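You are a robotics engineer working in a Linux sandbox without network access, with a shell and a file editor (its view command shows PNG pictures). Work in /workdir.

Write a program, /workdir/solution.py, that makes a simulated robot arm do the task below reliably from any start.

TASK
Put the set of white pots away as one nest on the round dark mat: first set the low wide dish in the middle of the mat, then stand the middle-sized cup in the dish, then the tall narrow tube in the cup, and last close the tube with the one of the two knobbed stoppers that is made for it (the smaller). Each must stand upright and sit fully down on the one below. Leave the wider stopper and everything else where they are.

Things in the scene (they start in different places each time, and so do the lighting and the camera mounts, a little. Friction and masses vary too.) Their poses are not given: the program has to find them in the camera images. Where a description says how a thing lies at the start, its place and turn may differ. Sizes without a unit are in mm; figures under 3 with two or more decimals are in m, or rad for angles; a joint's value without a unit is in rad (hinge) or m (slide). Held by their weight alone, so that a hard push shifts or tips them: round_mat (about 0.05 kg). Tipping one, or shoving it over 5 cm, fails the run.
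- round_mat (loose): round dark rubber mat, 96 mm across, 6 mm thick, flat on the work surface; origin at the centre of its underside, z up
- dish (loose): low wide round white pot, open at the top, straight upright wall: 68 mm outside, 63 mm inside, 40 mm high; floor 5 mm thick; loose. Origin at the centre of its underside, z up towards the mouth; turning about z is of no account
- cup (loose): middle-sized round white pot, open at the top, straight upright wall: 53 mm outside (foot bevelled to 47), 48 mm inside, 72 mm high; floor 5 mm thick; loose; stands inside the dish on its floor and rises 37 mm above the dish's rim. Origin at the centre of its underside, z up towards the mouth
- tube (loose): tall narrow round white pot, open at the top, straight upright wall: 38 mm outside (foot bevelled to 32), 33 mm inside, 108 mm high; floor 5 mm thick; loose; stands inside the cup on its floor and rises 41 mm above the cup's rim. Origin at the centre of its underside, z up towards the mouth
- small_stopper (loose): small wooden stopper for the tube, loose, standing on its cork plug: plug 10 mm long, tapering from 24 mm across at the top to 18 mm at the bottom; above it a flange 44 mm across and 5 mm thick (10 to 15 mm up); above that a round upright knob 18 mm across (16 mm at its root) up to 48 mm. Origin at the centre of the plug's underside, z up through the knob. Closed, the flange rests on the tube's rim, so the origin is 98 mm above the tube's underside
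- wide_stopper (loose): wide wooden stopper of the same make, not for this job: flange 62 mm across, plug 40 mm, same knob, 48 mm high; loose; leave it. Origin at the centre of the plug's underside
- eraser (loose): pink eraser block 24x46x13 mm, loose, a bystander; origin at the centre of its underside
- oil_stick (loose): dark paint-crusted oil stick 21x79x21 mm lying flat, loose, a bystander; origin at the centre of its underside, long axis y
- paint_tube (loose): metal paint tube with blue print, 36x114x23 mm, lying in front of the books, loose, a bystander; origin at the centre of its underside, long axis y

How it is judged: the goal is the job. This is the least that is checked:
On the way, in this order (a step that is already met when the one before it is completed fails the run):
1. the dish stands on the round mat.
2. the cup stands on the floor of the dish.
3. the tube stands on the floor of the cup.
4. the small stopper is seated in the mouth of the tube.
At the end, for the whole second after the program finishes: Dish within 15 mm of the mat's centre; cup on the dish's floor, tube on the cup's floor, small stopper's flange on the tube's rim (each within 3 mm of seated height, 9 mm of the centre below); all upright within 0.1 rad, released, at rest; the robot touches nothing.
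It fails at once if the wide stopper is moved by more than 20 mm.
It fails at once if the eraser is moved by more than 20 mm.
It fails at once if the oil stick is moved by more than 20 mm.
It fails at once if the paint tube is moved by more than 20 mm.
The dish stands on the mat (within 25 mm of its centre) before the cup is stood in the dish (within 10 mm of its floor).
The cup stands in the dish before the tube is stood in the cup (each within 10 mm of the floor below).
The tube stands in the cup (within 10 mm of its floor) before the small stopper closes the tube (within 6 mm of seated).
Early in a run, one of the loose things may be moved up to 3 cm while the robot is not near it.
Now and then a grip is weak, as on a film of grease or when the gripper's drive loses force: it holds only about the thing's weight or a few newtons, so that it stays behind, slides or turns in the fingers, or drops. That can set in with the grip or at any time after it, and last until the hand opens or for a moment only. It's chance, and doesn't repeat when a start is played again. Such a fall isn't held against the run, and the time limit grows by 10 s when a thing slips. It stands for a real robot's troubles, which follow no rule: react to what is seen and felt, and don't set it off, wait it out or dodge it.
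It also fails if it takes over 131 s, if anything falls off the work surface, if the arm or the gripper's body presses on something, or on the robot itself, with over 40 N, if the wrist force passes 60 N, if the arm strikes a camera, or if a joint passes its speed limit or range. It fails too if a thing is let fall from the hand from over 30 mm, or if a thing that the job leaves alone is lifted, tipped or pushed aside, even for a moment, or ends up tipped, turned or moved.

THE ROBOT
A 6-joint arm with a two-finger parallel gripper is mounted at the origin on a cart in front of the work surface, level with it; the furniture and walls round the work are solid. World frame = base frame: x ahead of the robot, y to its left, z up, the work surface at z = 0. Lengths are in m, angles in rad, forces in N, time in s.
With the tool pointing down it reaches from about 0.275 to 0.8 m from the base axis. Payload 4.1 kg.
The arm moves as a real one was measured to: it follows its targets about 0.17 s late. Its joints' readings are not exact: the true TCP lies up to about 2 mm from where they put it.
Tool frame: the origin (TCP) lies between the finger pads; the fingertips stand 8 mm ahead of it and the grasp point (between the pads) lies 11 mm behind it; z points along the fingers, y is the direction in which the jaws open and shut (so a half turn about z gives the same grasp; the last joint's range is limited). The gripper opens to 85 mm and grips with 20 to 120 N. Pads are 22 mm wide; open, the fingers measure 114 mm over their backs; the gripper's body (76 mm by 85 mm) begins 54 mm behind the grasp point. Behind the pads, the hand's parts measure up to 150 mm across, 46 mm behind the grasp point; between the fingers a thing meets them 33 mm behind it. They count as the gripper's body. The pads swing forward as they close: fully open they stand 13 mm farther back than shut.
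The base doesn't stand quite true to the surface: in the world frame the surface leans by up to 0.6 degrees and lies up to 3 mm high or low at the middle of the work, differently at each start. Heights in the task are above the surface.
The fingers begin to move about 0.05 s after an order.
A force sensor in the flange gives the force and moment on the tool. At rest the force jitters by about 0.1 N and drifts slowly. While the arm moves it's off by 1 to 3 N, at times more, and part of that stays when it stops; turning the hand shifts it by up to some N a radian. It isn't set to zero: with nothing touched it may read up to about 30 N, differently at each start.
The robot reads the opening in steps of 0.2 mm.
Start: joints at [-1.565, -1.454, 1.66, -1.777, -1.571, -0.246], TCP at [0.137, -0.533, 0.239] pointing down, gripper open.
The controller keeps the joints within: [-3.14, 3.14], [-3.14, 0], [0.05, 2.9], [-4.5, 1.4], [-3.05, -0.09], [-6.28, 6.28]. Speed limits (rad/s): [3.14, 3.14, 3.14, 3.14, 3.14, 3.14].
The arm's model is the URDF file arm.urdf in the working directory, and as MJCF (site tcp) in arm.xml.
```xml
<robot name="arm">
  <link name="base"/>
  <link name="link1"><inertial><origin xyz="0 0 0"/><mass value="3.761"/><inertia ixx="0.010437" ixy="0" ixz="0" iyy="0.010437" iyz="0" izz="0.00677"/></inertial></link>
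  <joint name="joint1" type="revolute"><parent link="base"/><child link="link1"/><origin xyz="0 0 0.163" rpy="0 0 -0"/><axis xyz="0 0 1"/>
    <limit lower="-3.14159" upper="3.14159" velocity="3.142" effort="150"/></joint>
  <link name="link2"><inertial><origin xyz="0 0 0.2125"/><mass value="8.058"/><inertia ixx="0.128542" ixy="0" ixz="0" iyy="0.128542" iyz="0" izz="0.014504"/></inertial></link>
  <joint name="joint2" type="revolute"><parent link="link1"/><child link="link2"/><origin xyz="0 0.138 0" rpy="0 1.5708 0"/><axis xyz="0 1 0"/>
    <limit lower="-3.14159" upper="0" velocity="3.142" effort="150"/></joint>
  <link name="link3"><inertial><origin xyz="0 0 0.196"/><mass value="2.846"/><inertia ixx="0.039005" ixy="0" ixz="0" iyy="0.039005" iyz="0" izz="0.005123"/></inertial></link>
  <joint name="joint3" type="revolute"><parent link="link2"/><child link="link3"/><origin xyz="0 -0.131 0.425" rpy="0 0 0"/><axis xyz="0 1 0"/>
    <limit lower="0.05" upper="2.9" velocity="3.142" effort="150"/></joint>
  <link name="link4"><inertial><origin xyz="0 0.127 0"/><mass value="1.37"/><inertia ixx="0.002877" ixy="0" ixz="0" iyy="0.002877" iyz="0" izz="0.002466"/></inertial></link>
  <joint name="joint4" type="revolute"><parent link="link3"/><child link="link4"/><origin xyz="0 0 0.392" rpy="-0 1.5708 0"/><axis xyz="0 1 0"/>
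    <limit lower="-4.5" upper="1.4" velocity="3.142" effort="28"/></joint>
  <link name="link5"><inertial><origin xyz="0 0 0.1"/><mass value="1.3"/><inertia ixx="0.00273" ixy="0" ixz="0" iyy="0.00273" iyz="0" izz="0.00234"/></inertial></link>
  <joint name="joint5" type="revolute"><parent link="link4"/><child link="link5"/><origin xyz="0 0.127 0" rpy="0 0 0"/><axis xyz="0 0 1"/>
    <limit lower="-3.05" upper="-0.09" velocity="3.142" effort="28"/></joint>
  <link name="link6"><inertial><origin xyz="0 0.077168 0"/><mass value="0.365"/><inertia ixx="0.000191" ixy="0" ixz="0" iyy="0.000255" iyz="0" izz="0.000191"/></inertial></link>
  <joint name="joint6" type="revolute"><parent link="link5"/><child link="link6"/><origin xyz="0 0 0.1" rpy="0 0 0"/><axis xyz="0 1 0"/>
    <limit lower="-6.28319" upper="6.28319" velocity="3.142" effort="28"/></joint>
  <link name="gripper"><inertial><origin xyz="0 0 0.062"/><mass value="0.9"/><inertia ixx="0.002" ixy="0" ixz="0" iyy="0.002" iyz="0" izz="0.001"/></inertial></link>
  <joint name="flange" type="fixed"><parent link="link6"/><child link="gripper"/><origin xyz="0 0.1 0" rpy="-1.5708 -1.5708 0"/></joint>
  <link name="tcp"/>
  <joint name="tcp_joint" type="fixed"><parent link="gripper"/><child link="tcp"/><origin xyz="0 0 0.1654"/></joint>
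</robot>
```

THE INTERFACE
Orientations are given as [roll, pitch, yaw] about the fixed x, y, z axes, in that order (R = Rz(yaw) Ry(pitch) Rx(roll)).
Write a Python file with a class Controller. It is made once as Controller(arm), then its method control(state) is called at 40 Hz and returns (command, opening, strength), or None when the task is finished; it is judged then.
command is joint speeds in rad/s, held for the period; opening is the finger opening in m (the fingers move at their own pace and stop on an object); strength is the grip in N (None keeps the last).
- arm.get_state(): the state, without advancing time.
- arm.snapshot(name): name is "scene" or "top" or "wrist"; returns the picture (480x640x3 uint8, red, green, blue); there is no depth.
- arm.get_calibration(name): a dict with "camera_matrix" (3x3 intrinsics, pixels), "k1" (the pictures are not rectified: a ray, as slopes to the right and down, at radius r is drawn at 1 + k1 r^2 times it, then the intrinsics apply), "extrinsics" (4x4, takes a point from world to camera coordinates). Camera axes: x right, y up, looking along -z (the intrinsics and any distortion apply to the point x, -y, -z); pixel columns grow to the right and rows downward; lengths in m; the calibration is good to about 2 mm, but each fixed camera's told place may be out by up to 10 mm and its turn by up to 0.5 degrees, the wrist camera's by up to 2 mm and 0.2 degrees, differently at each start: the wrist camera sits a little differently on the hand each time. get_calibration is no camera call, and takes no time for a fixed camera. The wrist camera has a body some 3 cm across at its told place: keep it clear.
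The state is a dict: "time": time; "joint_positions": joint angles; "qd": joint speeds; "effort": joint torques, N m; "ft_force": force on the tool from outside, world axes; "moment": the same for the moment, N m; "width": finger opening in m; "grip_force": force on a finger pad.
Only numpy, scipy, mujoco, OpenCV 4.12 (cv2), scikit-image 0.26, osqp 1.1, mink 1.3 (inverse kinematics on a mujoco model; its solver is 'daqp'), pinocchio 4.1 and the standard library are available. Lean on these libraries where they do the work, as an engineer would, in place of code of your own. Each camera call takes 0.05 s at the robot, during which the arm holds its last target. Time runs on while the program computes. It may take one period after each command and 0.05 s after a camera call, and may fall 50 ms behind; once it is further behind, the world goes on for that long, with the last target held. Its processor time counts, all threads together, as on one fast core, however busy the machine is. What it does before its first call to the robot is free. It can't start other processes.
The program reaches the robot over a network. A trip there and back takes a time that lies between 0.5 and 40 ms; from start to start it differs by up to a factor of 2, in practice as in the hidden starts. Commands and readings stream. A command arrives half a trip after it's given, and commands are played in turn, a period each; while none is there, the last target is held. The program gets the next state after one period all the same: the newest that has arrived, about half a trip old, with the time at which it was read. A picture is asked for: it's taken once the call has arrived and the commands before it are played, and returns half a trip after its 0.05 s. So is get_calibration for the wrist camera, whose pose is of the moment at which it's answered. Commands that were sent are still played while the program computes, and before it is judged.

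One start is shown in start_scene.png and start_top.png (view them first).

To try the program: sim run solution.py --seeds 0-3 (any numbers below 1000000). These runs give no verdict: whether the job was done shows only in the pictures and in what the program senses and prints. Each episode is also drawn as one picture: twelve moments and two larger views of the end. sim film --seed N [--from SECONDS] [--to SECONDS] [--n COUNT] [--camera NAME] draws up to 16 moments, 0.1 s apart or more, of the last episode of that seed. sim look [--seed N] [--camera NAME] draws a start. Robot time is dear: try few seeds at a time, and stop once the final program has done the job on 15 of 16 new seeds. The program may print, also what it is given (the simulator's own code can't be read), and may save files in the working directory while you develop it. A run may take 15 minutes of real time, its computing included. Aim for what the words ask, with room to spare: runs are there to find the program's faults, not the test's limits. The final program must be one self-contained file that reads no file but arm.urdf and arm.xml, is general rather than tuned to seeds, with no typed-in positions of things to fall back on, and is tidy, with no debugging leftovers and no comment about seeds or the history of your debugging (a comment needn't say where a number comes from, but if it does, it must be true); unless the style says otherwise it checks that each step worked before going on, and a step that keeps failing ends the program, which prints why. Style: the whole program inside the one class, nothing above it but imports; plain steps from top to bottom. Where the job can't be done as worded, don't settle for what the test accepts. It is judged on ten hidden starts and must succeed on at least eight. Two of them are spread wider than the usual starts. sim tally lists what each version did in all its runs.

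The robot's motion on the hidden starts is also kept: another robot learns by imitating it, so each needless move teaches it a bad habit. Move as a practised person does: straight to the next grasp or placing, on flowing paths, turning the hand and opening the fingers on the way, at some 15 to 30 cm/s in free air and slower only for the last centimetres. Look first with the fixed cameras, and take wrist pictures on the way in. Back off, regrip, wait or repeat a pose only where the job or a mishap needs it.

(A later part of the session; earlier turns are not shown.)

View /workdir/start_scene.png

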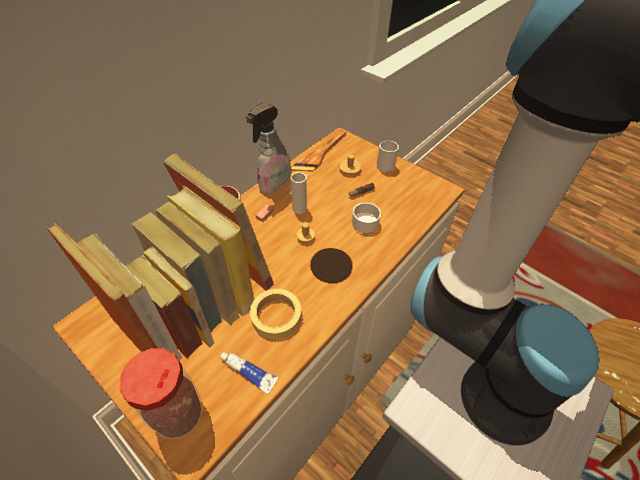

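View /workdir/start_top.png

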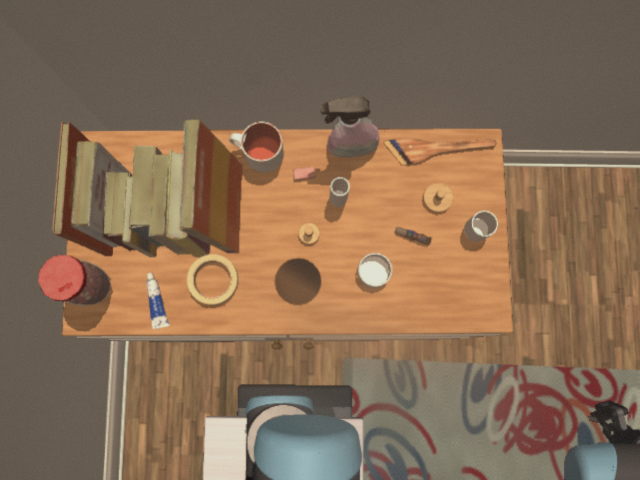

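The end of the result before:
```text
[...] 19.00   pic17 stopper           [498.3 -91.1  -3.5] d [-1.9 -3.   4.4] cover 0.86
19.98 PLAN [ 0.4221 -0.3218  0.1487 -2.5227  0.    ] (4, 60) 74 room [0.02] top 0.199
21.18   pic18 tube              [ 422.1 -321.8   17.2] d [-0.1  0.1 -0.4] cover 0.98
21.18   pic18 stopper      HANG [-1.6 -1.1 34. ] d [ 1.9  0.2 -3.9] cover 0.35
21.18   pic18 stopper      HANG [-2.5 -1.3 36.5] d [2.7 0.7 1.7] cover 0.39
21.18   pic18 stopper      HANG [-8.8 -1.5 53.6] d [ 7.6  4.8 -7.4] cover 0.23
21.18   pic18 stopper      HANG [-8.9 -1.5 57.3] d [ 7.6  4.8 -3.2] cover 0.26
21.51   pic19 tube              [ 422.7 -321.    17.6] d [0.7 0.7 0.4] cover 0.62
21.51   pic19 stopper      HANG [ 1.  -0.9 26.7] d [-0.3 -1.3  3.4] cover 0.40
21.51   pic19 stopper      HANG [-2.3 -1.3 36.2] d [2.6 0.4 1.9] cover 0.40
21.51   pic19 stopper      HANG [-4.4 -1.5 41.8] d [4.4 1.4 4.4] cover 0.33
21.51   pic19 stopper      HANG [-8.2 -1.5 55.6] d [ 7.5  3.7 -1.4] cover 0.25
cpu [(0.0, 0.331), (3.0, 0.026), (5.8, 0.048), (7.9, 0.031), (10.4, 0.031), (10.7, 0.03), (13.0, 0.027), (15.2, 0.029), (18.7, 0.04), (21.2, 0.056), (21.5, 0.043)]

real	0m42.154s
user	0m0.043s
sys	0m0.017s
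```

View /workdir/m.png

View /workdir/a.png

```bash
cd /workdir; python -c "
from u import *
L=load(sorted(glob.glob('data/r*'))[-1])
P=L['pics']
cv2.imwrite('b.png',np.hstack([cv2.resize(x[...,::-1],None,fx=3.5,fy=3.5,interpolation=cv2.INTER_CUBIC) for x in (P[17]['im'][160:400,190:430],P[19]['im'][210:450,180:420])]))"
```

View /workdir/b.png

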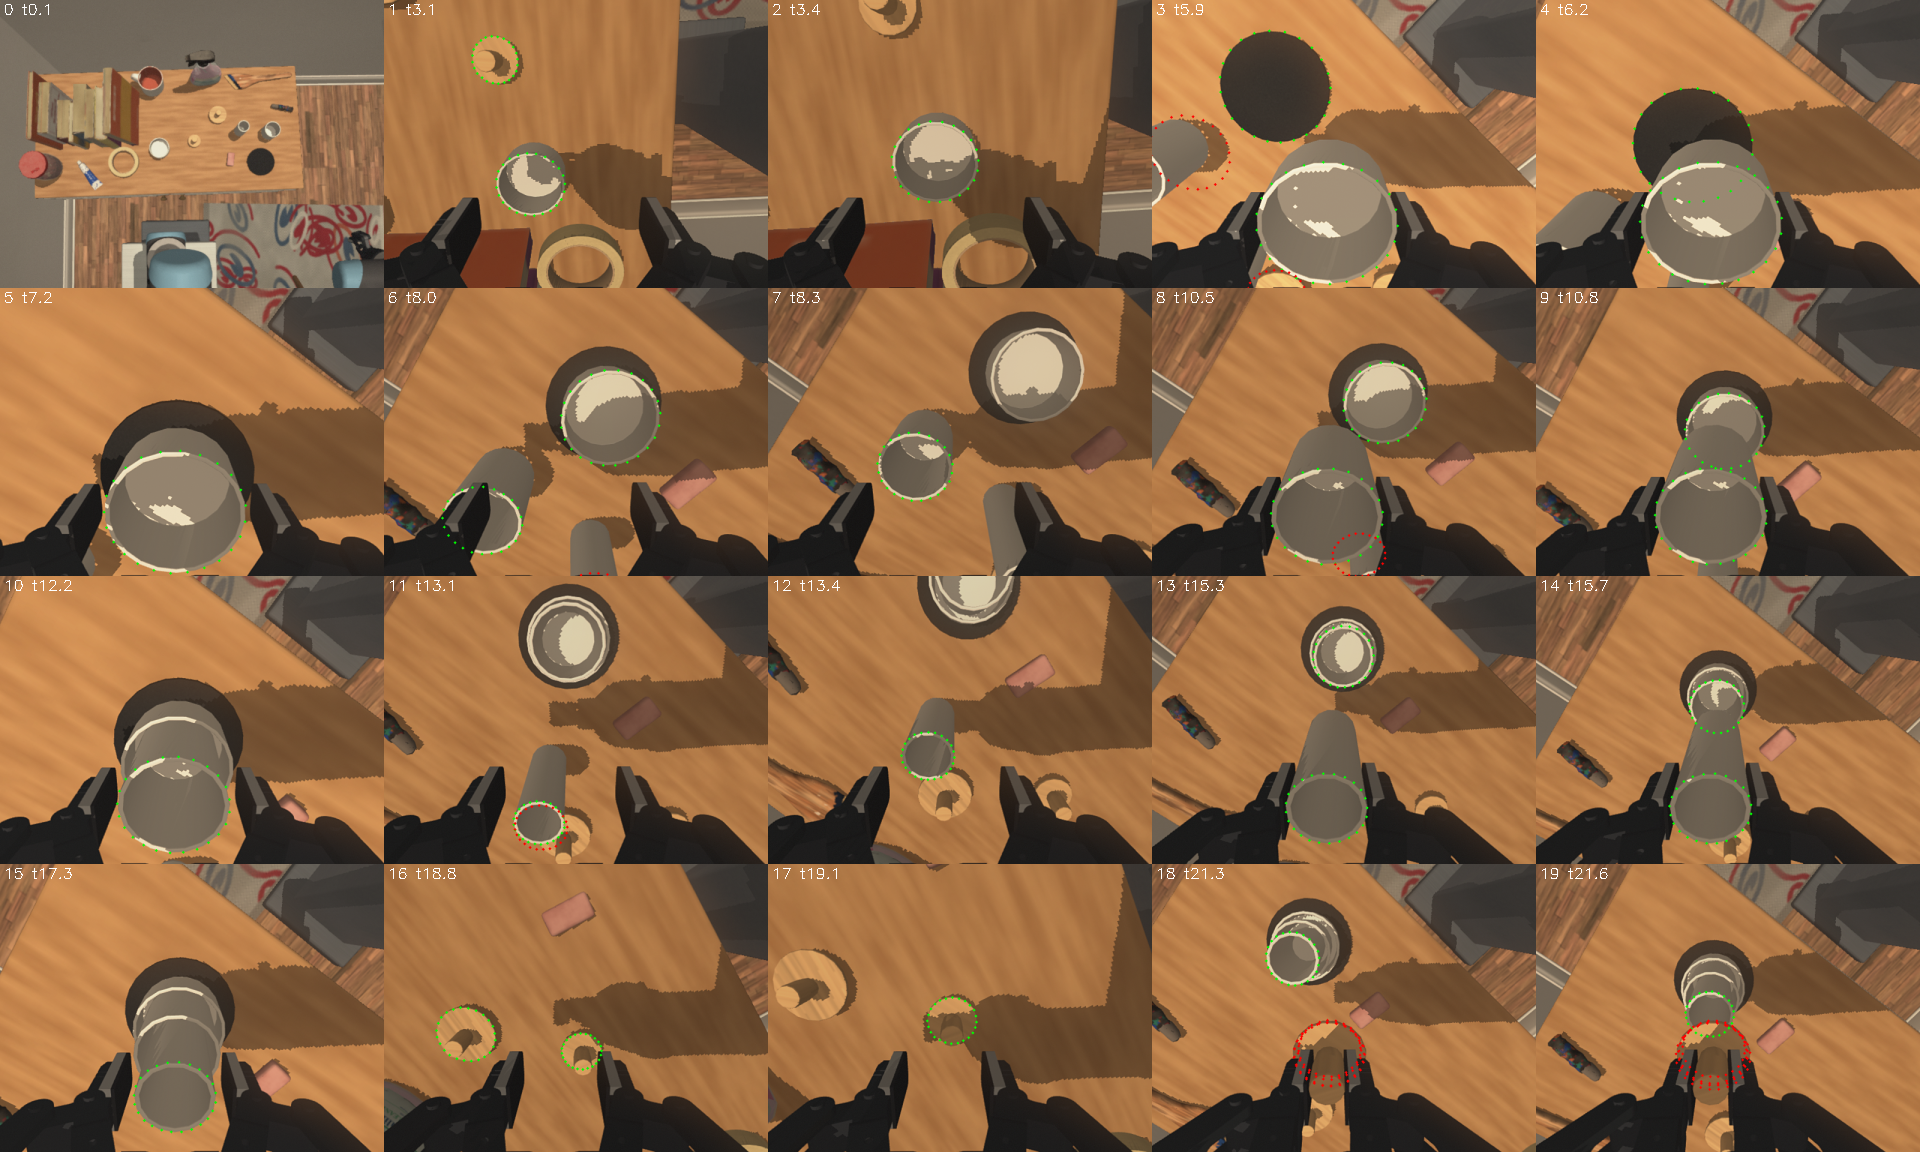

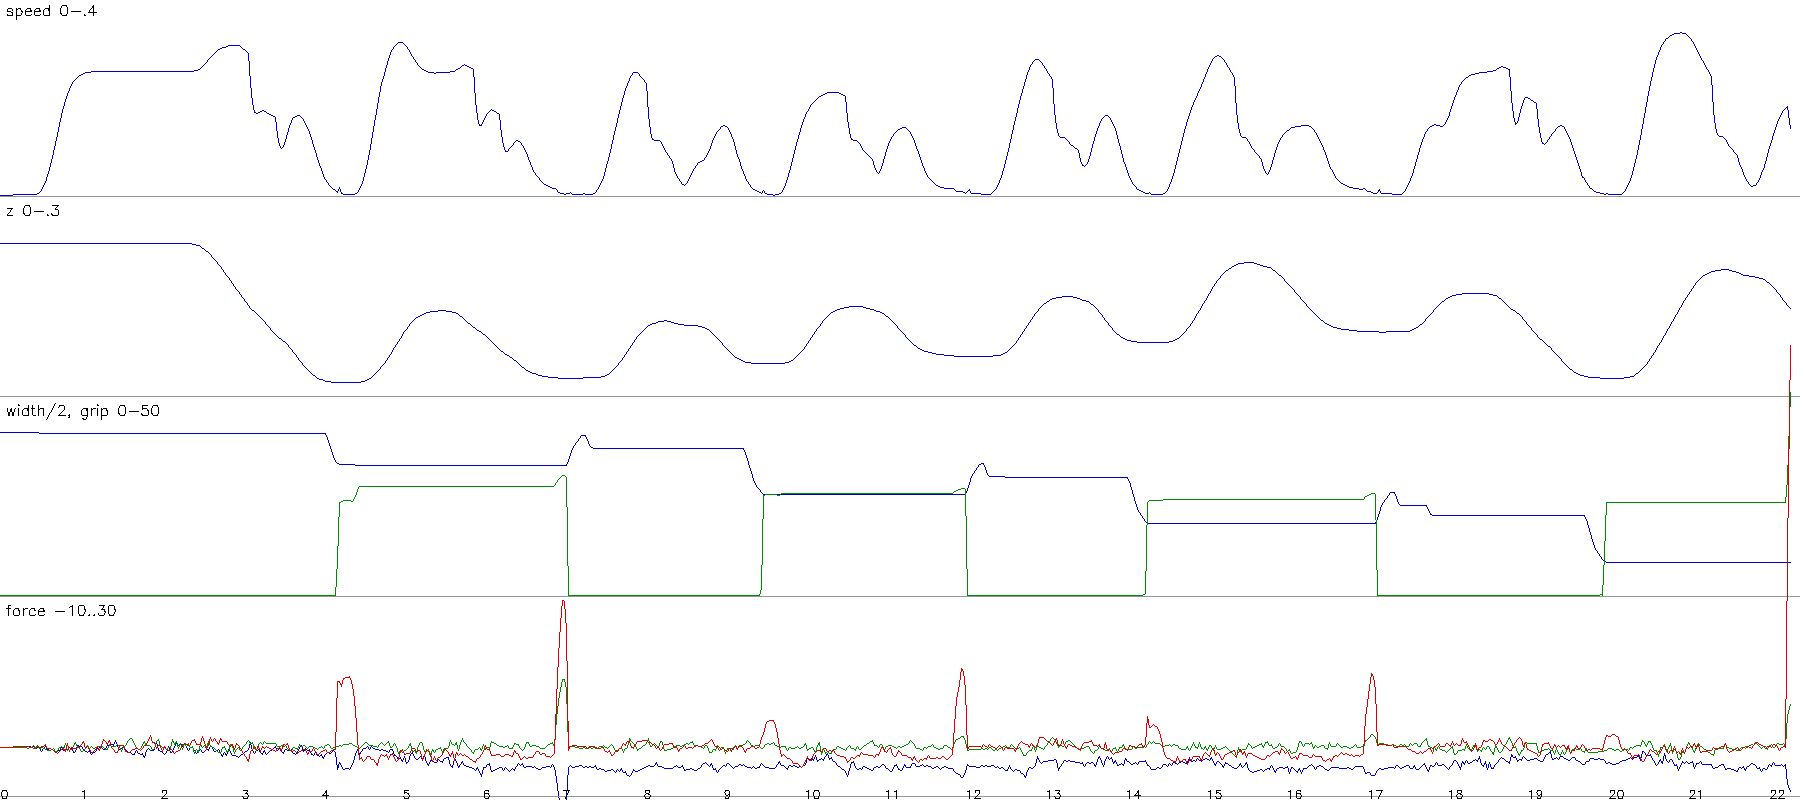

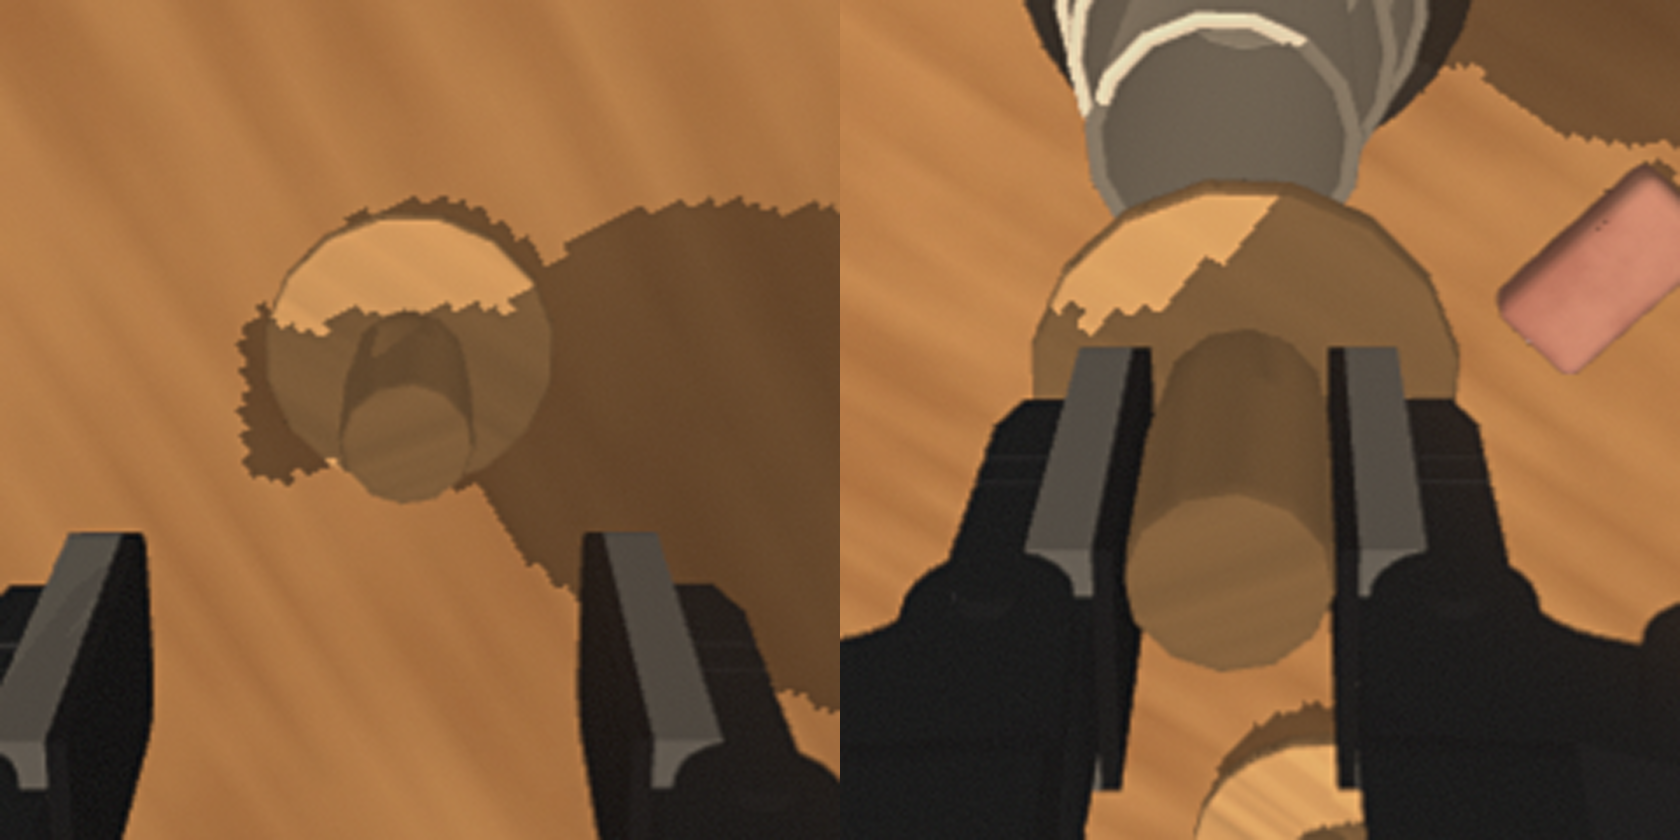

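```bash
cd /workdir; cp solution.py v2.py; python - <<'E'
s=open('solution.py').read()
def between(a,b,new):
    global s
    i=s.index(a); j=s.index(b,i) if b else len(s); s=s[:i]+new+s[j:]
def rep(a,b):
    global s
    assert s.count(a)==1,(s.count(a),a); s=s.replace(a,b)

rep('''    POTS = ("dish", "cup", "tube")
''','''    POTS = ("dish", "cup", "tube")

    # For a thing that has fallen: its sections (radius and height at the bottom, then at the top)
    # and the tilts at which it can rest on a flat surface.
    SECTIONS = dict(
        dish=[(0.0337, 0.0, 0.0337, 0.040)],
        cup=[(0.0232, 0.0, 0.0262, 0.004), (0.0262, 0.004, 0.0262, 0.072)],
        tube=[(0.0158, 0.0, 0.0188, 0.004), (0.0188, 0.004, 0.0188, 0.108)],
        stopper=[(0.009, 0.0, 0.012, 0.010), (0.0215, 0.010, 0.0215, 0.015), (0.008, 0.015, 0.009, 0.048)],
    )
    REST_TILTS = dict(dish=(0, 1.571), cup=(0, 1.571), tube=(0, 1.571), stopper=(0, 0.66, 1.94))
''')
rep('''stopper=0.018)
''','''stopper=0.018)
    OPEN_TO_GRIP = dict(dish=0.085, cup=0.080, tube=0.065, stopper=0.050)
    LET_GO = 0.012  # extra opening on release
    GAP = 0.004  # the last stretch of a set-down is felt for
''')
between("        self.at = {}","        self.opening = 0.085",'''        self.at = {}  # where the underside of each thing is
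        self.surveyed = {}  # where the top camera saw it at the start
        self.stood = {}  # where the wrist camera saw it standing on the surface
        self.held = None
        self.hang = np.zeros(3)  # underside of the held thing in the tool frame
        self.lean = 0.0  # the hand's pitch at which the held thing is upright
''')
between("        self.survey()\n","    def profile(",'''        self.home = self.pose.copy()
        self.survey()

        failures = dict.fromkeys(self.BELOW, 0)
        while name := self.next_thing():
            trouble = (yield from self.pick(name)) or (yield from self.place(name))
            while trouble:
                failures[name] += 1
                print(f"{name}: {trouble}")
                if failures[name] == self.TRIES:
                    print(f"Giving up: the {name} is not on the {self.BELOW[name]} after {self.TRIES} tries.")
                    yield from self.put_down()
                    return
                trouble = yield from self.recover(name)

        yield from self.move_to_height(self.pose[2] + 0.06)
        yield from self.wait(0.2)
        for name, below in self.BELOW.items():
            verdict = "sits" if self.seated(name) else "does NOT sit right"
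            off = 1000 * np.hypot(*(self.at[name] - self.at[below])[:2])
            print(f"The {name} {verdict} on the {below}, {off:.1f} mm off its centre.")

    def next_thing(self):
        """The thing that goes on top of the nest as it is now, or None if it is complete."""
        wanted = None
        for name in reversed(self.BELOW):
            if self.seated(name):
                break
            wanted = name
        return wanted

    def seat(self, name):
        return self.at[self.BELOW[name]] + (0, 0, self.SEAT[name])

    def seated(self, name):
        off = self.at[name] - self.seat(name)
        return np.hypot(*off[:2]) < (0.012 if name == "dish" else 0.009) and abs(off[2]) < 0.007

    def pick(self, name):
        """Grips the standing thing from above. Like every step, returns what went wrong, if anything."""

        def aim():
            return self.best_turn(self.at[name] + (0, 0, self.GRIP_HEIGHT[name]))

        def look(view):
            return self.update(view, name, 0.055)

        entry = self.HEIGHT[name] - self.GRIP_HEIGHT[name] + 0.008
        trouble = yield from self.approach([name], aim, look, entry, self.OPEN_TO_GRIP[name])
        return trouble or (yield from self.follow()) or (yield from self.grip(name))

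    def grip(self, name, lean=0.0):
        """Closes the fingers, slowly as they meet the thing, and checks that they hold it."""
        width = self.GRIP_WIDTH[name]
        for _ in range(40):
            self.opening = max(0.0, self.opening - (0.004 if self.opening > width + 0.008 else 0.0015))
            yield self.tick()
            if self.firm() and abs(self.state["width"] - width) < 0.005:
                self.opening, self.held, self.lean = 0.0, name, lean
                self.hang = self.transform(np.linalg.inv(self.tool()), self.at[name]) * (1, 0, 1)
                return None
        return "no firm grip"

    def firm(self):
        return self.state["grip_force"] > 0.68 * self.STRENGTH

    def dropped(self):
        return self.state["width"] < self.GRIP_WIDTH[self.held] - 0.007

    def place(self, name):
        """Sets the held thing down on the one below it and checks that it sits there."""
        below = self.BELOW[name]
        order = list(self.BELOW.values())
        nest = order[order.index(below)::-1]

        def aim():
            spot = self.seat(name) + (0, 0, self.GAP)
            return self.holding_at(spot, self.best_turn(spot + (0, 0, self.hang[2]))[3], 0.0)

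        def look(view):
            self.update(view, below, 0.055 if below == "mat" else 0.035)
            return self.check_hold(view)

        trouble = yield from self.approach(nest, aim, look, self.HEIGHT[below] - self.SEAT[name], 0.0)
        trouble = trouble or (yield from self.lower())
        if trouble:
            return trouble
        yield from self.touch_down(self.GAP + 0.005)
        yield from self.release()
        if not (self.update(self.picture("wrist"), name, 0.012) and self.seated(name)):
            return "not seen to sit right"
        return None

    def lower(self):
        """Plays the queued descent. A grip that gave way and caught again is measured anew."""
        while len(self.queue) > 4:
            was_firm = self.firm()
            if trouble := (yield from self.follow(1)):
                return trouble
            if self.firm() and not was_firm:
                underside = self.queue_end()[2] - self.hang[2]
                yield from self.recoil()
                if not self.check_hold(self.picture("wrist")):
                    return "turned in the fingers"
                self.queue_height(underside + self.hang[2])
        return None

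    def touch_down(self, depth):
        """Lowers the hand slowly, by `depth` at most, until the held thing is felt to stand."""
        periods = round(depth / (0.011 * self.DT))
        self.add_stroke((0, 0, -depth, 0, 0), np.full(periods, 1 / periods))
        for _ in range(len(self.queue) + 6):
            yield self.tick()
            if self.push()[2] > 2.5:
                break
        yield from self.recoil()

    def release(self):
        self.at[self.held] = self.transform(self.tool(), self.hang)
        self.opening = self.GRIP_WIDTH[self.held] + self.LET_GO
        self.held = None
        for _ in range(30):
            yield self.tick()
            if self.state["width"] > self.opening - 0.005:
                break

    # ------------------------------------------------------------------ mishaps

    def recover(self, name):
        """Ends with an empty hand and the thing standing at a known place."""
        yield from self.put_down()
        self.opening = self.OPEN_TO_GRIP[name]
        yield from self.wait(0.15 + (self.opening - self.state["width"]) / 0.14)
        view = self.picture("wrist")
        for guess in (self.at[name], self.seat(name), self.on_surface_at(self.pose)):
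            place, cover, _ = self.locate(view, name, guess, 0.05)
            if cover > 0.6 and self.stands_level(name, place):
                self.at[name] = place
                return None

        # It has rolled away or toppled: clear the top camera's view and look for it.
        self.map_heights([name])
        yield from self.move_to_height(max(self.pose[2], 0.17))
        if trouble := (yield from self.move(self.home)):
            return trouble
        yield from self.wait(0.2)
        lie = self.search(self.picture("top"), name)
        for _ in range(3):
            if trouble := (yield from self.move(self.lookout(lie))):
                return trouble
            yield from self.wait(0.3)
            view = self.picture("wrist")
            lie, score = self.fit_lie(view, name, lie)
            if score < 0.15:
                return "cannot be found"
            self.at[name] = lie[:3] - self.axis(lie) * self.HEIGHT[name] / 2
            outline = lie[:3] + (self.hull(name) - (0, 0, self.HEIGHT[name] / 2)) @ self.rotation(lie).T * -1.2
            self.look_around(self.without(view, outline), [name], reach=0.25, nested=True)
            if lie[4] < 0.06 or (lie[4] < 0.2 and self.stands_level(name, self.at[name])):
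                return None
            grasp, spot, yaw, upright = self.plan_righting(name, lie)
            if grasp is None:
                return "lies where the hand cannot get at it"
            side = round(np.cos(grasp[3] - lie[3]))
            lean = grasp[4] - side * lie[4]
            trouble = (yield from self.move(grasp, 0.04)) or (yield from self.grip(name, lean))
            if trouble:
                return trouble
            lie = self.resting(name, spot[0], spot[1], lie[3] + yaw - grasp[3], 0.0 if upright else lie[4])
            underside = lie[:3] - self.axis(lie) * self.HEIGHT[name] / 2 + (0, 0, 0.01)
            if trouble := (yield from self.move(self.holding_at(underside, yaw, lean if upright else grasp[4]), 0.01)):
                return trouble
            yield from self.touch_down(0.02)
            yield from self.release()
            self.opening = self.OPEN_TO_GRIP[name]
            yield from self.move_to_height(self.pose[2] + 0.06)
            if upright:
                return None
        return "cannot be stood up"

    def put_down(self):
        """Stops, and if the thing is still in the fingers stands it on the surface and lets go."""
        yield from self.recoil()
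        if not self.held:
            return
        yield from self.wait(0.15)
        name = self.held
        if not self.dropped():
            measured = abs(self.lean) < 0.01 and self.check_hold(self.picture("wrist"))
            gap = self.GAP + 0.002 if measured else 0.03
            self.map_heights([name])
            underside = self.transform(self.tool(), self.hang)
            if np.hypot(*(underside - self.at[name])[:2]) < 0.012:
                yield from self.move_to_height(self.pose[2] - max(0, underside[2] - self.at[name][2] - gap))
            else:
                spots = self.free_spots(name, underside)
                poses = np.array([self.holding_at(spot + (0, 0, gap), *self.pose[3:]) for spot in spots])
                yield from self.move(poses[np.minimum(self.room(poses, self.body()), 0.012).argmax()], 0.01)
            yield from self.recoil()
        if self.dropped():
            self.held = None
        else:
            yield from self.touch_down(gap + 0.008)
            yield from self.release()

    def stands_level(self, name, place):
        """Whether a thing at this place has level ground: its seat, the mat or the bare surface."""
        off_mat = np.hypot(*(place - self.at["mat"])[:2])
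        if np.linalg.norm(place - self.seat(name)) < 0.008 or (name == "dish" and off_mat < 0.04):
            return True
        return off_mat > self.RADIUS["mat"] + self.SECTIONS[name][0][0] and abs(place[2]) < 0.012

    def lookout(self, lie):
        """A pose from which the wrist camera looks into one end of a fallen thing."""
        yaws = self.nearest_yaw(lie[3] + np.array([0, np.pi]), self.pose[3])
        poses = np.array([(lie[0] + 0.03 * np.cos(yaw), lie[1] + 0.03 * np.sin(yaw), 0, yaw, 0) for yaw in yaws])
        poses[:, 2] = np.maximum(self.floor(poses, self.body(), self.MARGINS[[-1, -1]]) + 0.02, 0.14)
        if np.hypot(*(lie[:2] - self.at["mat"][:2])) < 0.09:
            poses[:, 2] = np.maximum(poses[:, 2], 0.18)
        return poses[np.argmin(poses[:, 2] + 0.01 * abs(yaws - self.pose[3]))]

    def free_spots(self, name, near):
        """Places on the surface with room round them for the thing, the nearest first."""
        empty = (self.heights[0] < 0) & self.on_surface(self.cells, 0.01) & (self.cells[..., 1] < 0.1)
        room = cv2.distanceTransform(empty.astype(np.uint8), cv2.DIST_L2, 5)[::6, ::6] * self.CELL
        spots = self.cells[::6, ::6][room > min(self.RADIUS[name] + 0.035, 0.9 * room.max())]
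        return [self.on_surface_at(spot) for spot in sorted(spots, key=lambda spot: np.hypot(*(spot - near)[:2]))]

    def side_grasps(self, name, lie):
        """Clear grasps across a fallen thing, each with the pitch it would take to stand it up."""
        point = lie[:3] + self.axis(lie) * (self.GRIP_HEIGHT[name] + 0.003 - self.HEIGHT[name] / 2)
        fingers = np.vstack(self.hand_parts(self.GRIP_WIDTH[name])[:2])
        poses, leans = [], []
        for side in (1, -1):
            for slant in np.radians(np.arange(-30, 61, 7.5)):
                pose = np.r_[point, self.nearest_yaw(lie[3] + np.pi * (side < 0), self.pose[3]), side * slant]
                pose[2] = max(pose[2], self.on_surface_at(point)[2] + 0.004 - (fingers @ self.rotation(pose)[2]).min())
                poses.append(pose)
                leans.append(side * (slant - lie[4]))
        poses, leans = np.array(poses), np.array(leans)
        room = self.room(poses, self.body())
        cost = np.maximum(abs(poses[:, 4]), abs(leans)) + 0.03 * abs(poses[:, 3] - self.pose[3])
        cost += 40 * np.maximum(0, 0.008 - room)
        return [(poses[i], leans[i]) for i in np.argsort(cost) if room[i] >= 0]

    def plan_righting(self, name, lie):
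        """A grasp, and the spot and yaw at which to stand the thing up.

        If it cannot be stood up from where it lies, it is to be laid where it can.
        """
        grasps = [(grasp, lean) for grasp, lean in self.side_grasps(name, lie) if self.arm_clear(grasp)]
        spots = self.free_spots(name, lie[:3])
        turns = np.radians(np.arange(-180, 180, 30))
        options = sorted(((spot, turn) for spot in spots for turn in turns),
                         key=lambda option: np.hypot(*(option[0][:2] - lie[:2])) + 0.08 * abs(option[1]))
        body = self.body()
        for grasp, lean in [(grasp, lean) for grasp, lean in grasps if abs(lean) < 1.1][:4]:
            poses = np.array([(*spot[:2], spot[2] + self.GRIP_HEIGHT[name], grasp[3] + turn, lean)
                              for spot, turn in options])
            for i in np.flatnonzero(self.room(poses, body) > 0.01)[:25]:
                if self.arm_clear(grasp, poses[i]):
                    return grasp, options[i][0], poses[i, 3], True
        for grasp, _ in sorted(grasps, key=lambda option: abs(option[0][4]))[:1]:
            for spot, turn in options[:400]:
                laid = self.resting(name, spot[0], spot[1], lie[3] + turn, lie[4])
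                ends = np.array([(*(laid[:2] + along * self.axis(laid)[:2]), 0, 0, 0)
                                 for along in np.linspace(-0.5, 0.5, 5) * self.HEIGHT[name]])
                if self.room(ends, self.RADIUS[name] * self.circle(12)).min() < 0.01:
                    continue
                for later, lean in self.side_grasps(name, laid)[:1]:
                    pose = np.r_[later[:3], grasp[3] + turn, grasp[4]]
                    if (abs(lean) < 1.0 and self.room(np.array([later, pose]), body).min() > 0.01
                            and self.arm_clear(later) and self.arm_clear(grasp, pose)):
                        return grasp, spot, pose[3], False
        return None, None, None, False

    def arm_clear(self, first, last=None):
        """Whether the arm reaches a slanted pose, and from there another, without touching anything."""
        path = [first] if last is None else np.linspace(first, last, 6)
        self.scratch.update(self.target.q)
        hand = np.vstack(self.hand_parts(self.opening)[2:])
        ball = np.vstack([0.05 * self.circle(8) - (0, 0, 0.04), 0.025 * self.circle(6) - (0, 0, 0.065)])
        before = self.pose
        for pose in path:
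            for between in [*np.linspace(before, pose, 8), pose, pose]:
                speeds = self.step_towards(self.scratch, between, 1.0)
            before = pose
            joints = self.scratch.data.xpos[3:7]
            links = np.vstack([np.linspace(a, b, 6) for a, b in zip(joints, joints[1:])])
            reached = np.linalg.norm(self.task.compute_error(self.scratch)) < 0.002 and abs(speeds).max() < 0.02
            if (not reached or abs(pose[3]) > 4.6 or not -2.75 < self.scratch.q[4] < -0.4 or self.scratch.q[2] < 0.5
                    or self.room(np.pad(links, ((0, 0), (0, 2))), ball).min() < 0.012
                    or pose[2] + (hand @ self.rotation(pose)[2]).min() < self.on_surface_at(pose)[2] + 0.008):
                return False
        return True

    # ------------------------------------------------------------------ moving

    def tick(self):
        """The command that takes the arm one period further along the queued path."""
        if len(self.queue):
            self.pose = self.pose + self.queue[0]
            self.queue = self.queue[1:]
        return self.step_towards(self.target, self.pose, self.DT), self.opening, self.STRENGTH

    def wait(self, seconds):
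        for _ in range(round(seconds / self.DT)):
            yield self.tick()

    def push(self):
        """The force on the hand beyond what the sensor has read of late."""
        return self.state["ft_force"] - np.median(self.forces, 0)

    def queue_end(self):
        return self.pose + self.queue.sum(0)

    def recoil(self):
        """Drops the queued path and takes back the target's lead in height over the arm."""
        self.queue = self.queue[:0]
        lead = self.pose[2] - self.tool()[2, 3]
        periods = 1 + int(abs(lead) / 0.01)
        self.add_stroke((0, 0, -lead, 0, 0), np.full(periods, 1 / periods))
        yield from self.wait(periods * self.DT)

    def queue_height(self, z):
        self.add_stroke((0, 0, z - self.pose[2], 0, 0), self.profile(z - self.pose[2], 0.18))

    def move_to_height(self, z):
        self.queue_height(z)
        yield from self.wait(len(self.queue) * self.DT)

    def move(self, goal, entry=-0.02):
        self.plan(goal, entry)
        return (yield from self.follow())

    def approach(self, names, aim, look, entry, opening):
        """Flows towards the pose aim() at the named things, correcting it from two wrist pictures.

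        The last `entry` metres are straight down; they are left in the queue.
        """
        self.map_heights(names)
        departure, arrival = self.plan(aim(), entry)
        for _ in range(departure + 4):
            if trouble := (yield from self.follow(1)):
                return trouble
            if self.held and not self.firm():
                return "the grip went slack on lifting"
        self.opening = opening
        if trouble := (yield from self.follow(arrival - departure - 14)):
            return trouble
        view = self.picture("wrist")
        look(view)
        self.look_around(view, names)
        arrival = self.steer(aim(), entry)
        if trouble := (yield from self.follow(max(10, arrival))):
            return trouble
        if not look(self.picture("wrist")):
            return "not seen where it should be"
        self.steer(aim(), entry)
        return None

    def follow(self, periods=None):
        """Plays the queued path, or some periods of it, while feeling for a bump or a lost grip."""
        for _ in range(len(self.queue) if periods is None else periods):
            rising = len(self.queue) and self.queue[0, 2] > 0
            yield self.tick()
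            if np.linalg.norm(self.push()) > (30 if rising else 10):
                return "bumped into something"
            if self.held and self.dropped():
                return "slipped out of the fingers"
        return None

''')
rep("        self.state = state\n","        self.state = state\n        self.forces.append(state[\"ft_force\"])\n")
rep("        self.steps = self.run()","        self.forces = deque(maxlen=24)\n        self.steps = self.run()")
rep("import cv2\n","from collections import deque\n\nimport cv2\n")
rep('''        self.halt()
        start, body''','''        self.queue = self.queue[:0]
        start, body''')
rep("self.span(across), 0.26)","self.span(across), 0.245)")
rep("top - start[2], 0.22)","top - start[2], 0.19)")
rep("0.15 if self.held else 0.18","0.15 if self.held else 0.17")
rep('''        top = max(floor.max()''','''        clear = min(self.floor(start[None], body, self.MARGINS[-1:])[0] + 0.005, start[2] + 0.045)
        floor[gone < 0.02] = np.maximum(floor[gone < 0.02], clear)
        if gone[-1] < 0.006:
            floor[:] = min(start[2], goal[2])
        top = max(goal[2], floor.max()''')
between("    def steer(","    # ------------------------------------------------------------------ geometry",'''    def steer(self, goal, entry):
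        """Bends the queued path to a corrected goal; returns the periods until the hand is over it.

        If the correction would not be done before the entry, the descent is put off.
        """
        change = goal - self.queue_end()
        shares = self.profile(max(self.span(change), abs(change[2])), 0.2)
        periods_left = np.sum(self.pose[2] + np.cumsum(self.queue[:, 2]) > goal[2] + entry)
        if self.span(change) * shares[periods_left:].sum() < 0.0015 and self.span(change) < 0.025:
            self.add_stroke(change, shares)
            return len(shares) - 3
        return self.plan(goal, entry - 0.01)[1]

''')
rep('''    @staticmethod
    def transform(''','''    @staticmethod
    def nearest_yaw(yaw, present):
        """The same direction as the yaw, as little turn from the present as the last joint allows."""
        present = np.clip(present, -1.4, 1.4)
        return present + (yaw - present + np.pi) % (2 * np.pi) - np.pi

    def holding_at(self, underside, yaw, pitch):
        """The pose that brings the held thing's underside to the given point."""
        pose = np.r_[underside, yaw, pitch]
        pose[:3] -= self.rotation(pose) @ self.hang
        return pose

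    def on_surface_at(self, place):
        """The point of the surface under a place, going by the things seen standing near it."""
        known = np.array([(*place[:2], 0.0), *self.stood.values()])
        weights = np.r_[1.0, 1 / (0.01 + np.sum((known[1:, :2] - place[:2]) ** 2, 1))]
        return np.r_[place[:2], np.average(known[:, 2], weights=weights)]

    @staticmethod
    def axis(lie):
        heading, tilt = lie[..., 3], lie[..., 4]
        return np.stack([np.sin(tilt) * np.cos(heading), np.sin(tilt) * np.sin(heading), np.cos(tilt)], -1)

    def resting(self, name, x, y, heading, tilt):
        """The lie (or lies) in which the thing, so tilted, touches the surface."""
        radii, heights = np.reshape(self.SECTIONS[name], (-1, 2)).T
        drop = np.multiply.outer(abs(np.sin(tilt)), radii) + np.multiply.outer(np.cos(tilt), self.HEIGHT[name] / 2 - heights)
        return np.stack([x, y, self.on_surface_at(np.r_[np.mean(x), np.mean(y)])[2] + drop.max(-1), heading, tilt], -1)

    @staticmethod
    def transform(''')
rep("((-0.038, -0.043, -0.22), (0.038, 0.043, -0.065)),  # body and flange","((-0.038, -0.043, -0.145), (0.038, 0.043, -0.065)),  # body")
between("        return [np.mgrid[tuple","    def footprint(",'''        wrist = [radius * self.circle(20) + (0, 0, z)
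                 for radius, z in ((0.04, -0.17), (0.04, -0.2), (0.05, -0.23), (0.05, -0.27), (0.05, -0.31))]
        return [np.mgrid[tuple(slice(a, b, 1j * np.ceil((b - a) / step + 1))
                               for a, b, step in zip(low, high, (0.013, 0.013, 0.04)))].reshape(3, -1).T
                for low, high in boxes] + wrist

    def body(self):
        """Points of the hand, with room to let go, and of what it holds, in the tool frame."""
        if not self.held:
            return np.vstack(self.hand_parts(self.opening))
        load = self.hang + self.hull(self.held) @ self.rotation(np.r_[0, 0, 0, 0, self.lean])
        return np.vstack(self.hand_parts(self.GRIP_WIDTH[self.held] + self.LET_GO) + [load])

    def map_heights(self, but):
        """Maps the height of everything but the named things, widened by each of the margins."""
        heights = np.maximum(self.furniture, np.where(self.clutter, 0.024, -0.01)).astype(np.float32)
        for name, place in sorted(self.at.items(), key=lambda item: item[1][2] + self.HEIGHT[item[0]]):
            if name != self.held and name not in but:
                row, column = np.rint((place[:2] - self.CORNER) / self.CELL).astype(int)
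                cv2.circle(heights, (column, row), round(self.RADIUS[name] / self.CELL),
                           place[2] + self.HEIGHT[name], cv2.FILLED)
        self.heights = np.array([cv2.dilate(heights, cv2.getStructuringElement(cv2.MORPH_ELLIPSE, (2 * k + 1,) * 2))
                                 for k in range(len(self.MARGINS))])

''')
rep("return (self.heights[layers[:, None], rows, columns] - rise).max(1)","return (np.maximum(self.heights[layers[:, None], rows, columns], 0.01) - rise).max(1)")
rep("def best_turn(self, position, name):","def best_turn(self, position):")
rep("        end = self.pose + self.queue.sum(0)\n","        end = self.queue_end()\n")
rep('''        self.map_clutter(view, np.s_[:, :])
''','''        self.surveyed, self.first_view = dict(self.at), view
        self.map_clutter(view, np.s_[:, :])

    def top_camera_error(self):
        """How far the things stand from where the top camera puts them."""
        errors = [(place - self.surveyed[name]) * (1, 1, 0) for name, place in self.stood.items()]
        return np.median([error for error in errors if np.linalg.norm(error) < 0.025] or [np.zeros(3)], 0)
''')
rep('''    A hand pose is (x, y, z, yaw, pitch) of the TCP; pitch 0 points straight down.
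''','''    A hand's pose is (x, y, z, yaw, pitch) of the TCP; pitch 0 points straight down.
    A fallen thing's lie is (x, y, z) of its middle and (heading, tilt) of its axis.
''')
between("    def look_around(",None,'''    def look_around(self, view, names, reach=0.15, nested=False):
        """Brings the map up to date round the named things: their neighbours may have been moved."""
        centre = self.at[names[0]]
        nest = {thing for name in self.BELOW if self.seated(name) for thing in (name, self.BELOW[name])}
        for other in self.RADIUS:
            near = np.hypot(*(self.at[other] - centre)[:2]) < reach
            if near and other != self.held and other not in names and (nested or other not in nest):
                self.update(view, other, 0.04, least=0.6)
        row, column = ((centre[:2] - self.CORNER) / self.CELL).astype(int)
        self.map_clutter(self.past_held(view), np.s_[row - 25:row + 26, column - 25:column + 26])
        self.map_heights(names)

    def update(self, view, name, reach, least=0.3):
        """Looks for the standing thing within reach of where it was; True if it is seen."""
        place, cover, in_sight = self.locate(self.past_held(view), name, self.at[name], reach)
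        if cover < max(least, 0.6 * in_sight):
            return False
        self.at[name] = place
        if np.linalg.norm(place - self.surveyed[name]) < 0.055:
            self.stood[name] = place
            for other in self.surveyed.keys() - self.stood.keys():
                self.at[other] = self.on_surface_at(self.surveyed[other] + self.top_camera_error())
        return True

    def check_hold(self, view):
        """Measures how the thing hangs in the fingers, as it may have slid down in them."""
        for slide in (0.0, 0.007, 0.014, 0.021, 0.028, -0.007):
            guess = self.transform(view["tool"], self.hang + (0, 0, slide))
            place, cover, in_sight = self.locate(view, self.held, guess, 0.004)
            if cover > max(0.3, 0.68 * in_sight):
                self.hang = self.transform(np.linalg.inv(view["tool"]), place)
                return True
        return False

    def locate(self, view, name, guess, reach):
        """Fits a standing thing's circles in a wrist picture.

        Returns its underside, the share of the circles found and the share that is in sight.
        """
        pot, stopper = name in self.POTS, "stopper" in name
        radius = self.RADIUS[name] * (0.975 if stopper else 0.99)  # the things are faceted
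        step, size = 0.0011, radius + reach + 0.004
        points = self.grid(guess - size, guess + size, step, guess[2] + self.EDGE[name])
        score = self.ring_score(*self.sample(view, points), (radius - 0.00125 * pot) / step, 1.0)
        circles = [(radius, self.EDGE[name], 96)]
        if stopper:
            circles.append((0.0087, self.HEIGHT[name], 40))
            score += 0.4 * self.ring_score(*self.sample(view, points + (0, 0, 0.033)), 0.0087 / step, 1.0)
        score[np.hypot(points[..., 0] - guess[0], points[..., 1] - guess[1]) > reach] = -1
        place = points[np.unravel_index(score.argmax(), score.shape)] - (0, 0, self.EDGE[name])

        # Refine on pairs of edges: both sides of a rim, or the top and bottom of a disc.
        eye = np.linalg.inv(view["extrinsics"])[:3, 3]
        outward = np.vstack([self.circle(count) for _, _, count in circles])
        model = np.vstack([r * self.circle(count) + (0, 0, z) for r, z, count in circles])
        thickness = (0.003 if stopper else 0.005) * (model[:, 2] == self.EDGE[name])
        for band in (0.003, 0.0015):
            offsets, spacing = np.linspace(-band, band, 31, retstep=True)
            first = place + model
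            slant = np.sum((first - eye) * outward, 1) / (eye[2] - first[:, 2])
            second = first - (0.0025 * outward if pot else np.outer(thickness * (slant < 0), (0, 0, 1)))
            response, in_sight = 1.0, True
            for edge in (first, second):
                colours, sight = self.sample(view, edge[:, None] + offsets[:, None] * outward[:, None])
                slope = gaussian_filter1d(colours, 0.0003 / spacing, 1, order=1, mode="nearest")
                response = response * (np.linalg.norm(slope, axis=2) * 0.001 / spacing + 3)
                in_sight = in_sight & sight[:, 15]
            found = offsets[response.argmax(1)]
            valid = in_sight & (abs(found) < 0.9 * band) & (response.max(1) > 36)
            # The apparent size gives the height, if enough of the thing shows.
            terms = np.c_[outward[:, :2], slant * (valid.mean() > 0.4)]
            weight = 1.0 * valid
            for scale in (0.002, 0.001, 0.0006, 0.0004, 0.0004):
                shift = np.linalg.lstsq(terms * weight[:, None], found * weight, rcond=None)[0]
                error = found - terms @ shift
                weight = valid / (1 + (error / scale) ** 2)
            place = place + np.clip(shift, -0.012, 0.012)
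        return place, np.mean(valid & (abs(error) < 0.0005)), in_sight.mean()

    def search(self, view, name):
        """The likeliest lie of a lost thing, among what has changed in the top picture."""
        shift = np.eye(4)
        shift[:3, 3] = -self.top_camera_error()
        view = dict(view, extrinsics=view["extrinsics"] @ shift)
        wood = self.wood_colour(view)
        before = self.first_view["image"] / self.wood_colour(self.first_view)
        changed = abs(cv2.GaussianBlur(view["image"] / wood - before, (0, 0), 1.5)).max(2) > 0.06
        for other in self.RADIUS.keys() - {name, "mat"}:
            view = self.without(view, self.at[other] + self.hull(other))
        points = self.cells + (0, 0, 0.01)
        _, new = self.sample(dict(view, sight=view["sight"] * changed), points)
        new |= np.linalg.norm(points[..., :2] - self.surveyed[name][:2], axis=2) < 0.04
        x, y = points[new & self.on_surface(points, 0.0) & (self.furniture < 0.05)][:, :2].T
        field = self.lie_field(view, name, 0.8, 2.0)
        lies = np.vstack([self.resting(name, x, y, np.full_like(x, heading), np.full_like(x, tilt))
                          for tilt in self.REST_TILTS[name] for heading in np.arange(0, 6.28 if tilt else 0.1, 0.262)])
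        scores = self.lie_scores(view, field, name, lies)
        if scores.max() < 0.08:  # not in the open, so it must be in the nest
            return self.resting(name, *self.at["mat"][:2], self.pose[3], 0.0)
        return lies[scores.argmax()]

    def fit_lie(self, view, name, rough):
        """The thing's lie near a rough one in a wrist picture, by random search; and its score."""
        random = np.random.default_rng(0)
        count = 16000
        x, y = rough[:2, None] + random.normal(0, 0.012, (2, count))
        tilt, lift = random.choice(self.REST_TILTS[name], count), np.zeros(count)
        prop = self.floor(rough[None] * (1, 1, 0, 0, 0), 0.03 * self.circle(8), self.MARGINS[-1:])[0]
        if prop > 0.02:  # it may lean or lie on something
            tilt[::2], lift[::2] = random.uniform(0, 2.2, count // 2), random.uniform(0, min(prop, 0.12), count // 2)
        lies = self.resting(name, x, y, random.uniform(-np.pi, np.pi, count), tilt) + np.outer(lift, (0, 0, 1, 0, 0))
        fields = {blur: self.lie_field(view, name, blur, 1.2 / blur) for blur in (3.0, 1.5, 0.7)}
        scores = self.lie_scores(view, fields[3.0], name, lies)

        # Refine the best of each direction of the axis, on ever sharper edges.
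        best = []
        for _ in range(8):
            best.append(lies[scores.argmax()])
            scores[self.axis(lies) @ self.axis(best[-1]) > 0.9] = -1
        best = np.array(best + [lie * (1, 1, 1, 1, -1) + (0, 0, 0, np.pi, np.pi) for lie in best[:2]])
        for spread in np.geomspace(0.004, 0.0002, 30):
            field = fields[3.0 if spread > 0.002 else 1.5 if spread > 0.0008 else 0.7]
            steps = random.normal(0, spread, (len(best), 60, 5)) * (1, 1, 1.5, 30, 40)
            steps[:, 0] = 0
            lies = best[:, None] + steps
            lies[..., 4] = abs(lies[..., 4])
            lowest = self.resting(name, *np.moveaxis(lies[..., [0, 1, 3, 4]], 2, 0))[..., 2]
            lies[..., 2] = np.clip(lies[..., 2], lowest - 0.002, lowest + prop)
            scores = self.lie_scores(view, field, name, lies.reshape(-1, 5)).reshape(len(best), -1)
            best = lies[np.arange(len(best)), scores.argmax(1)]
        return best[scores.max(1).argmax()], scores.max()

    def lie_field(self, view, name, blur, noise):
        """Per pixel: the edge direction (two numbers), being in sight, and having the thing's colour."""
        image = cv2.GaussianBlur(view["image"].astype(np.float32), (0, 0), blur)
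        red, green, blue = np.moveaxis((image + 1) / self.wood_colour(view), 2, 0)
        colour = (blue > 1.35 * red) & (blue > 0.5) if name in self.POTS else (green > 0.88 * red) & (blue < 1.45 * red)
        return (np.dstack([*self.edge_field(image, noise), view["sight"], colour]) * view["sight"][..., None]).astype(np.float32)

    def lie_scores(self, view, field, name, lies):
        """How well the thing's visible edges and its colour match the picture, for each lie."""
        if len(lies) > 2000:
            return np.concatenate([self.lie_scores(view, field, name, part) for part in np.array_split(lies, 8)])

        # Edge points as: radius, height, angle from the side facing the camera, the way the end face
        # looks (0 for a side's outline), length, and whether it shows from behind that face too.
        edges = []
        ends = {}
        for r0, z0, r1, z1 in self.SECTIONS[name]:
            count = int((z1 - z0) / 0.01) + 1
            edges += [(r0 + (r1 - r0) * t, z0 + (z1 - z0) * t, angle, 0, (z1 - z0) / count, 1)
                      for t in (np.arange(count) + 0.5) / count for angle in (-1.5, 1.5) if r1 - r0 < 0.5 * (z1 - z0)]
            for r, z, face in ((r0, z0, -1), (r1, z1, 1)):
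                ends[z] = max(ends.get(z, (0, 0)), (r, -face))
        rings = [(r, z, -face, 1) for z, (r, face) in ends.items()]
        if name in self.POTS:
            rings.append((self.SECTIONS[name][-1][2] - 0.0025, self.HEIGHT[name], 1, 0))
        edges += [(r, z, angle, face, r * np.pi / 8, outer) for r, z, face, outer in rings
                  for angle in (np.arange(16) + 0.5) * np.pi / 8]
        radius, height, angle, face, length, outer = np.array(edges, np.float32).T
        local = np.c_[radius * np.cos(angle), radius * np.sin(angle), height - self.HEIGHT[name] / 2]
        along = np.c_[-np.sin(angle) * abs(face), np.cos(angle) * abs(face), 1 - abs(face)]

        axis = self.axis(lies)
        to_eye = np.linalg.inv(view["extrinsics"])[:3, 3] - lies[:, :3]
        eye_height = np.sum(to_eye * axis, 1, keepdims=True)
        front = to_eye - eye_height * axis
        eye_radius = np.linalg.norm(front, axis=1, keepdims=True)
        frames = np.stack([front / eye_radius, np.cross(axis, front / eye_radius), axis], 1)
        shows = (face * (eye_height - local[:, 2]) >= 0) | (outer * local[:, 0] > 0)
        if name == "stopper":  # the flange hides what is behind it
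            share = (0.0125 - height) / (eye_height - local[:, 2])
            behind = np.hypot(local[:, 0] + share * eye_radius, local[:, 1]) < self.RADIUS[name]
            shows &= ~((share > 0) & behind & (radius < 0.02))

        def pixels(points):
            return self.project(view, lies[:, None, :3] + points @ frames)

        at = pixels(local)
        right, down = np.moveaxis(pixels(local + 0.001 * along) - at, 2, 0)
        cos, sin, sight, _ = np.moveaxis(cv2.remap(field, at, None, cv2.INTER_LINEAR), 2, 0)
        size = np.hypot(right, down) + 1e-6
        match = (cos * (right ** 2 - down ** 2) - 2 * sin * right * down) / size ** 2
        weight = shows * length * size / size.max(1, keepdims=True) / length.sum()
        colour = cv2.remap(field, pixels(local[face == 0] * (0, 0.5, 0.9)), None, cv2.INTER_LINEAR)[..., 3].mean(1)
        return np.sum(weight * (match - 0.25 * sight), 1) * colour
''')
open('solution.py','w').write(s)

w=open('wrap.py').read()
w+='''    def _pack(s, view): return dict({k: v for k, v in view.items() if k not in ('image', 'sight')}, pic=len(s._log['pics']) - 1, sight=np.packbits(view['sight']))
    def _world(s): return dict(at=dict(s.at), stood=dict(s.stood), surveyed=dict(s.surveyed), pose=s.pose.copy(), clutter=s.clutter.copy(), opening=s.opening)
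    def search(s, view, name):
        w = s._world(); r = super().search(view, name)
        s._log['notes'].append(dict(kind='search', t=s.state['time'], name=name, res=r, view=s._pack(view), world=w)); return r
    def fit_lie(s, view, name, rough):
        w = s._world(); r = super().fit_lie(view, name, rough)
        s._log['notes'].append(dict(kind='fit', t=s.state['time'], name=name, res=r, rough=rough, view=s._pack(view), world=w, q=s.target.q.copy())); return r
    def plan_righting(s, name, lie):
        r = super().plan_righting(name, lie)
        s._log['notes'].append(dict(kind='right', t=s.state['time'], name=name, res=r)); return r
    def recover(s, name):
        print(f"   (t={s.state['time']:.2f})"); return (yield from super().recover(name))
'''
open('wrap.py','w').write(w)
r=open('rep.py').read()
r=r.replace("else: print(n)","else: print(f\"{n['t']:.2f}\",n['kind'].upper(),n['name'],n['res'])").replace("'cover %.2f'%n['res'][1]","'cover %.2f/%.2f'%n['res'][1:]")
open('rep.py','w').write(r)
E
cat > reloc.py <<'E'
from u import *
import sys
from solution import Controller as C
s=C(None)
for f in sys.argv[2:]:
  L=load(f)
  for n in L['notes']:
    if n['kind']=='locate' and sys.argv[1] in n['name']:
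        v=dict(L['cal']['wrist'],extrinsics=n['ext'],image=L['pics'][n['pic']]['im'],sight=np.unpackbits(n['sight']).reshape(480,640))
        p,c,i=s.locate(v,n['name'],n['guess'],n['reach']);h=n['name']==n['held']
        print(n['pic'],n['name'],'HANG'*h,np.round(1e3*((np.linalg.inv(n['tool'])@np.r_[p,1])[:3] if h else p),1),round(c,2),round(i,2))
E
python reloc.py stopper data/r1799216308161962277.pkl
```

```text
1 stopper  [497.  -93.2  -0.9] 0.93 1.0
11 wide_stopper  [ 590.9 -175.1   -1.5] 0.57 0.93
16 stopper  [499.  -90.4  -3. ] 0.72 0.89
16 wide_stopper  [ 589.1 -176.    -0.8] 0.83 1.0
17 stopper  [497.6 -92.2   0. ] 0.86 1.0
18 stopper HANG [ 2.6 -0.5 24.9] 0.35 0.51
18 stopper HANG [ 2.5 -0.5 25.1] 0.35 0.5
18 stopper HANG [-6.9 -1.3 51.1] 0.23 0.57
18 stopper HANG [-8.4 -0.8 56.6] 0.21 0.6
19 stopper HANG [ 2.3 -0.3 25.2] 0.38 0.5
19 stopper HANG [ 1.7 -0.4 26.6] 0.39 0.5
19 stopper HANG [-7.6 -0.3 52.3] 0.18 0.57
19 stopper HANG [-10.1  -1.1  59.5] 0.26 0.6
```

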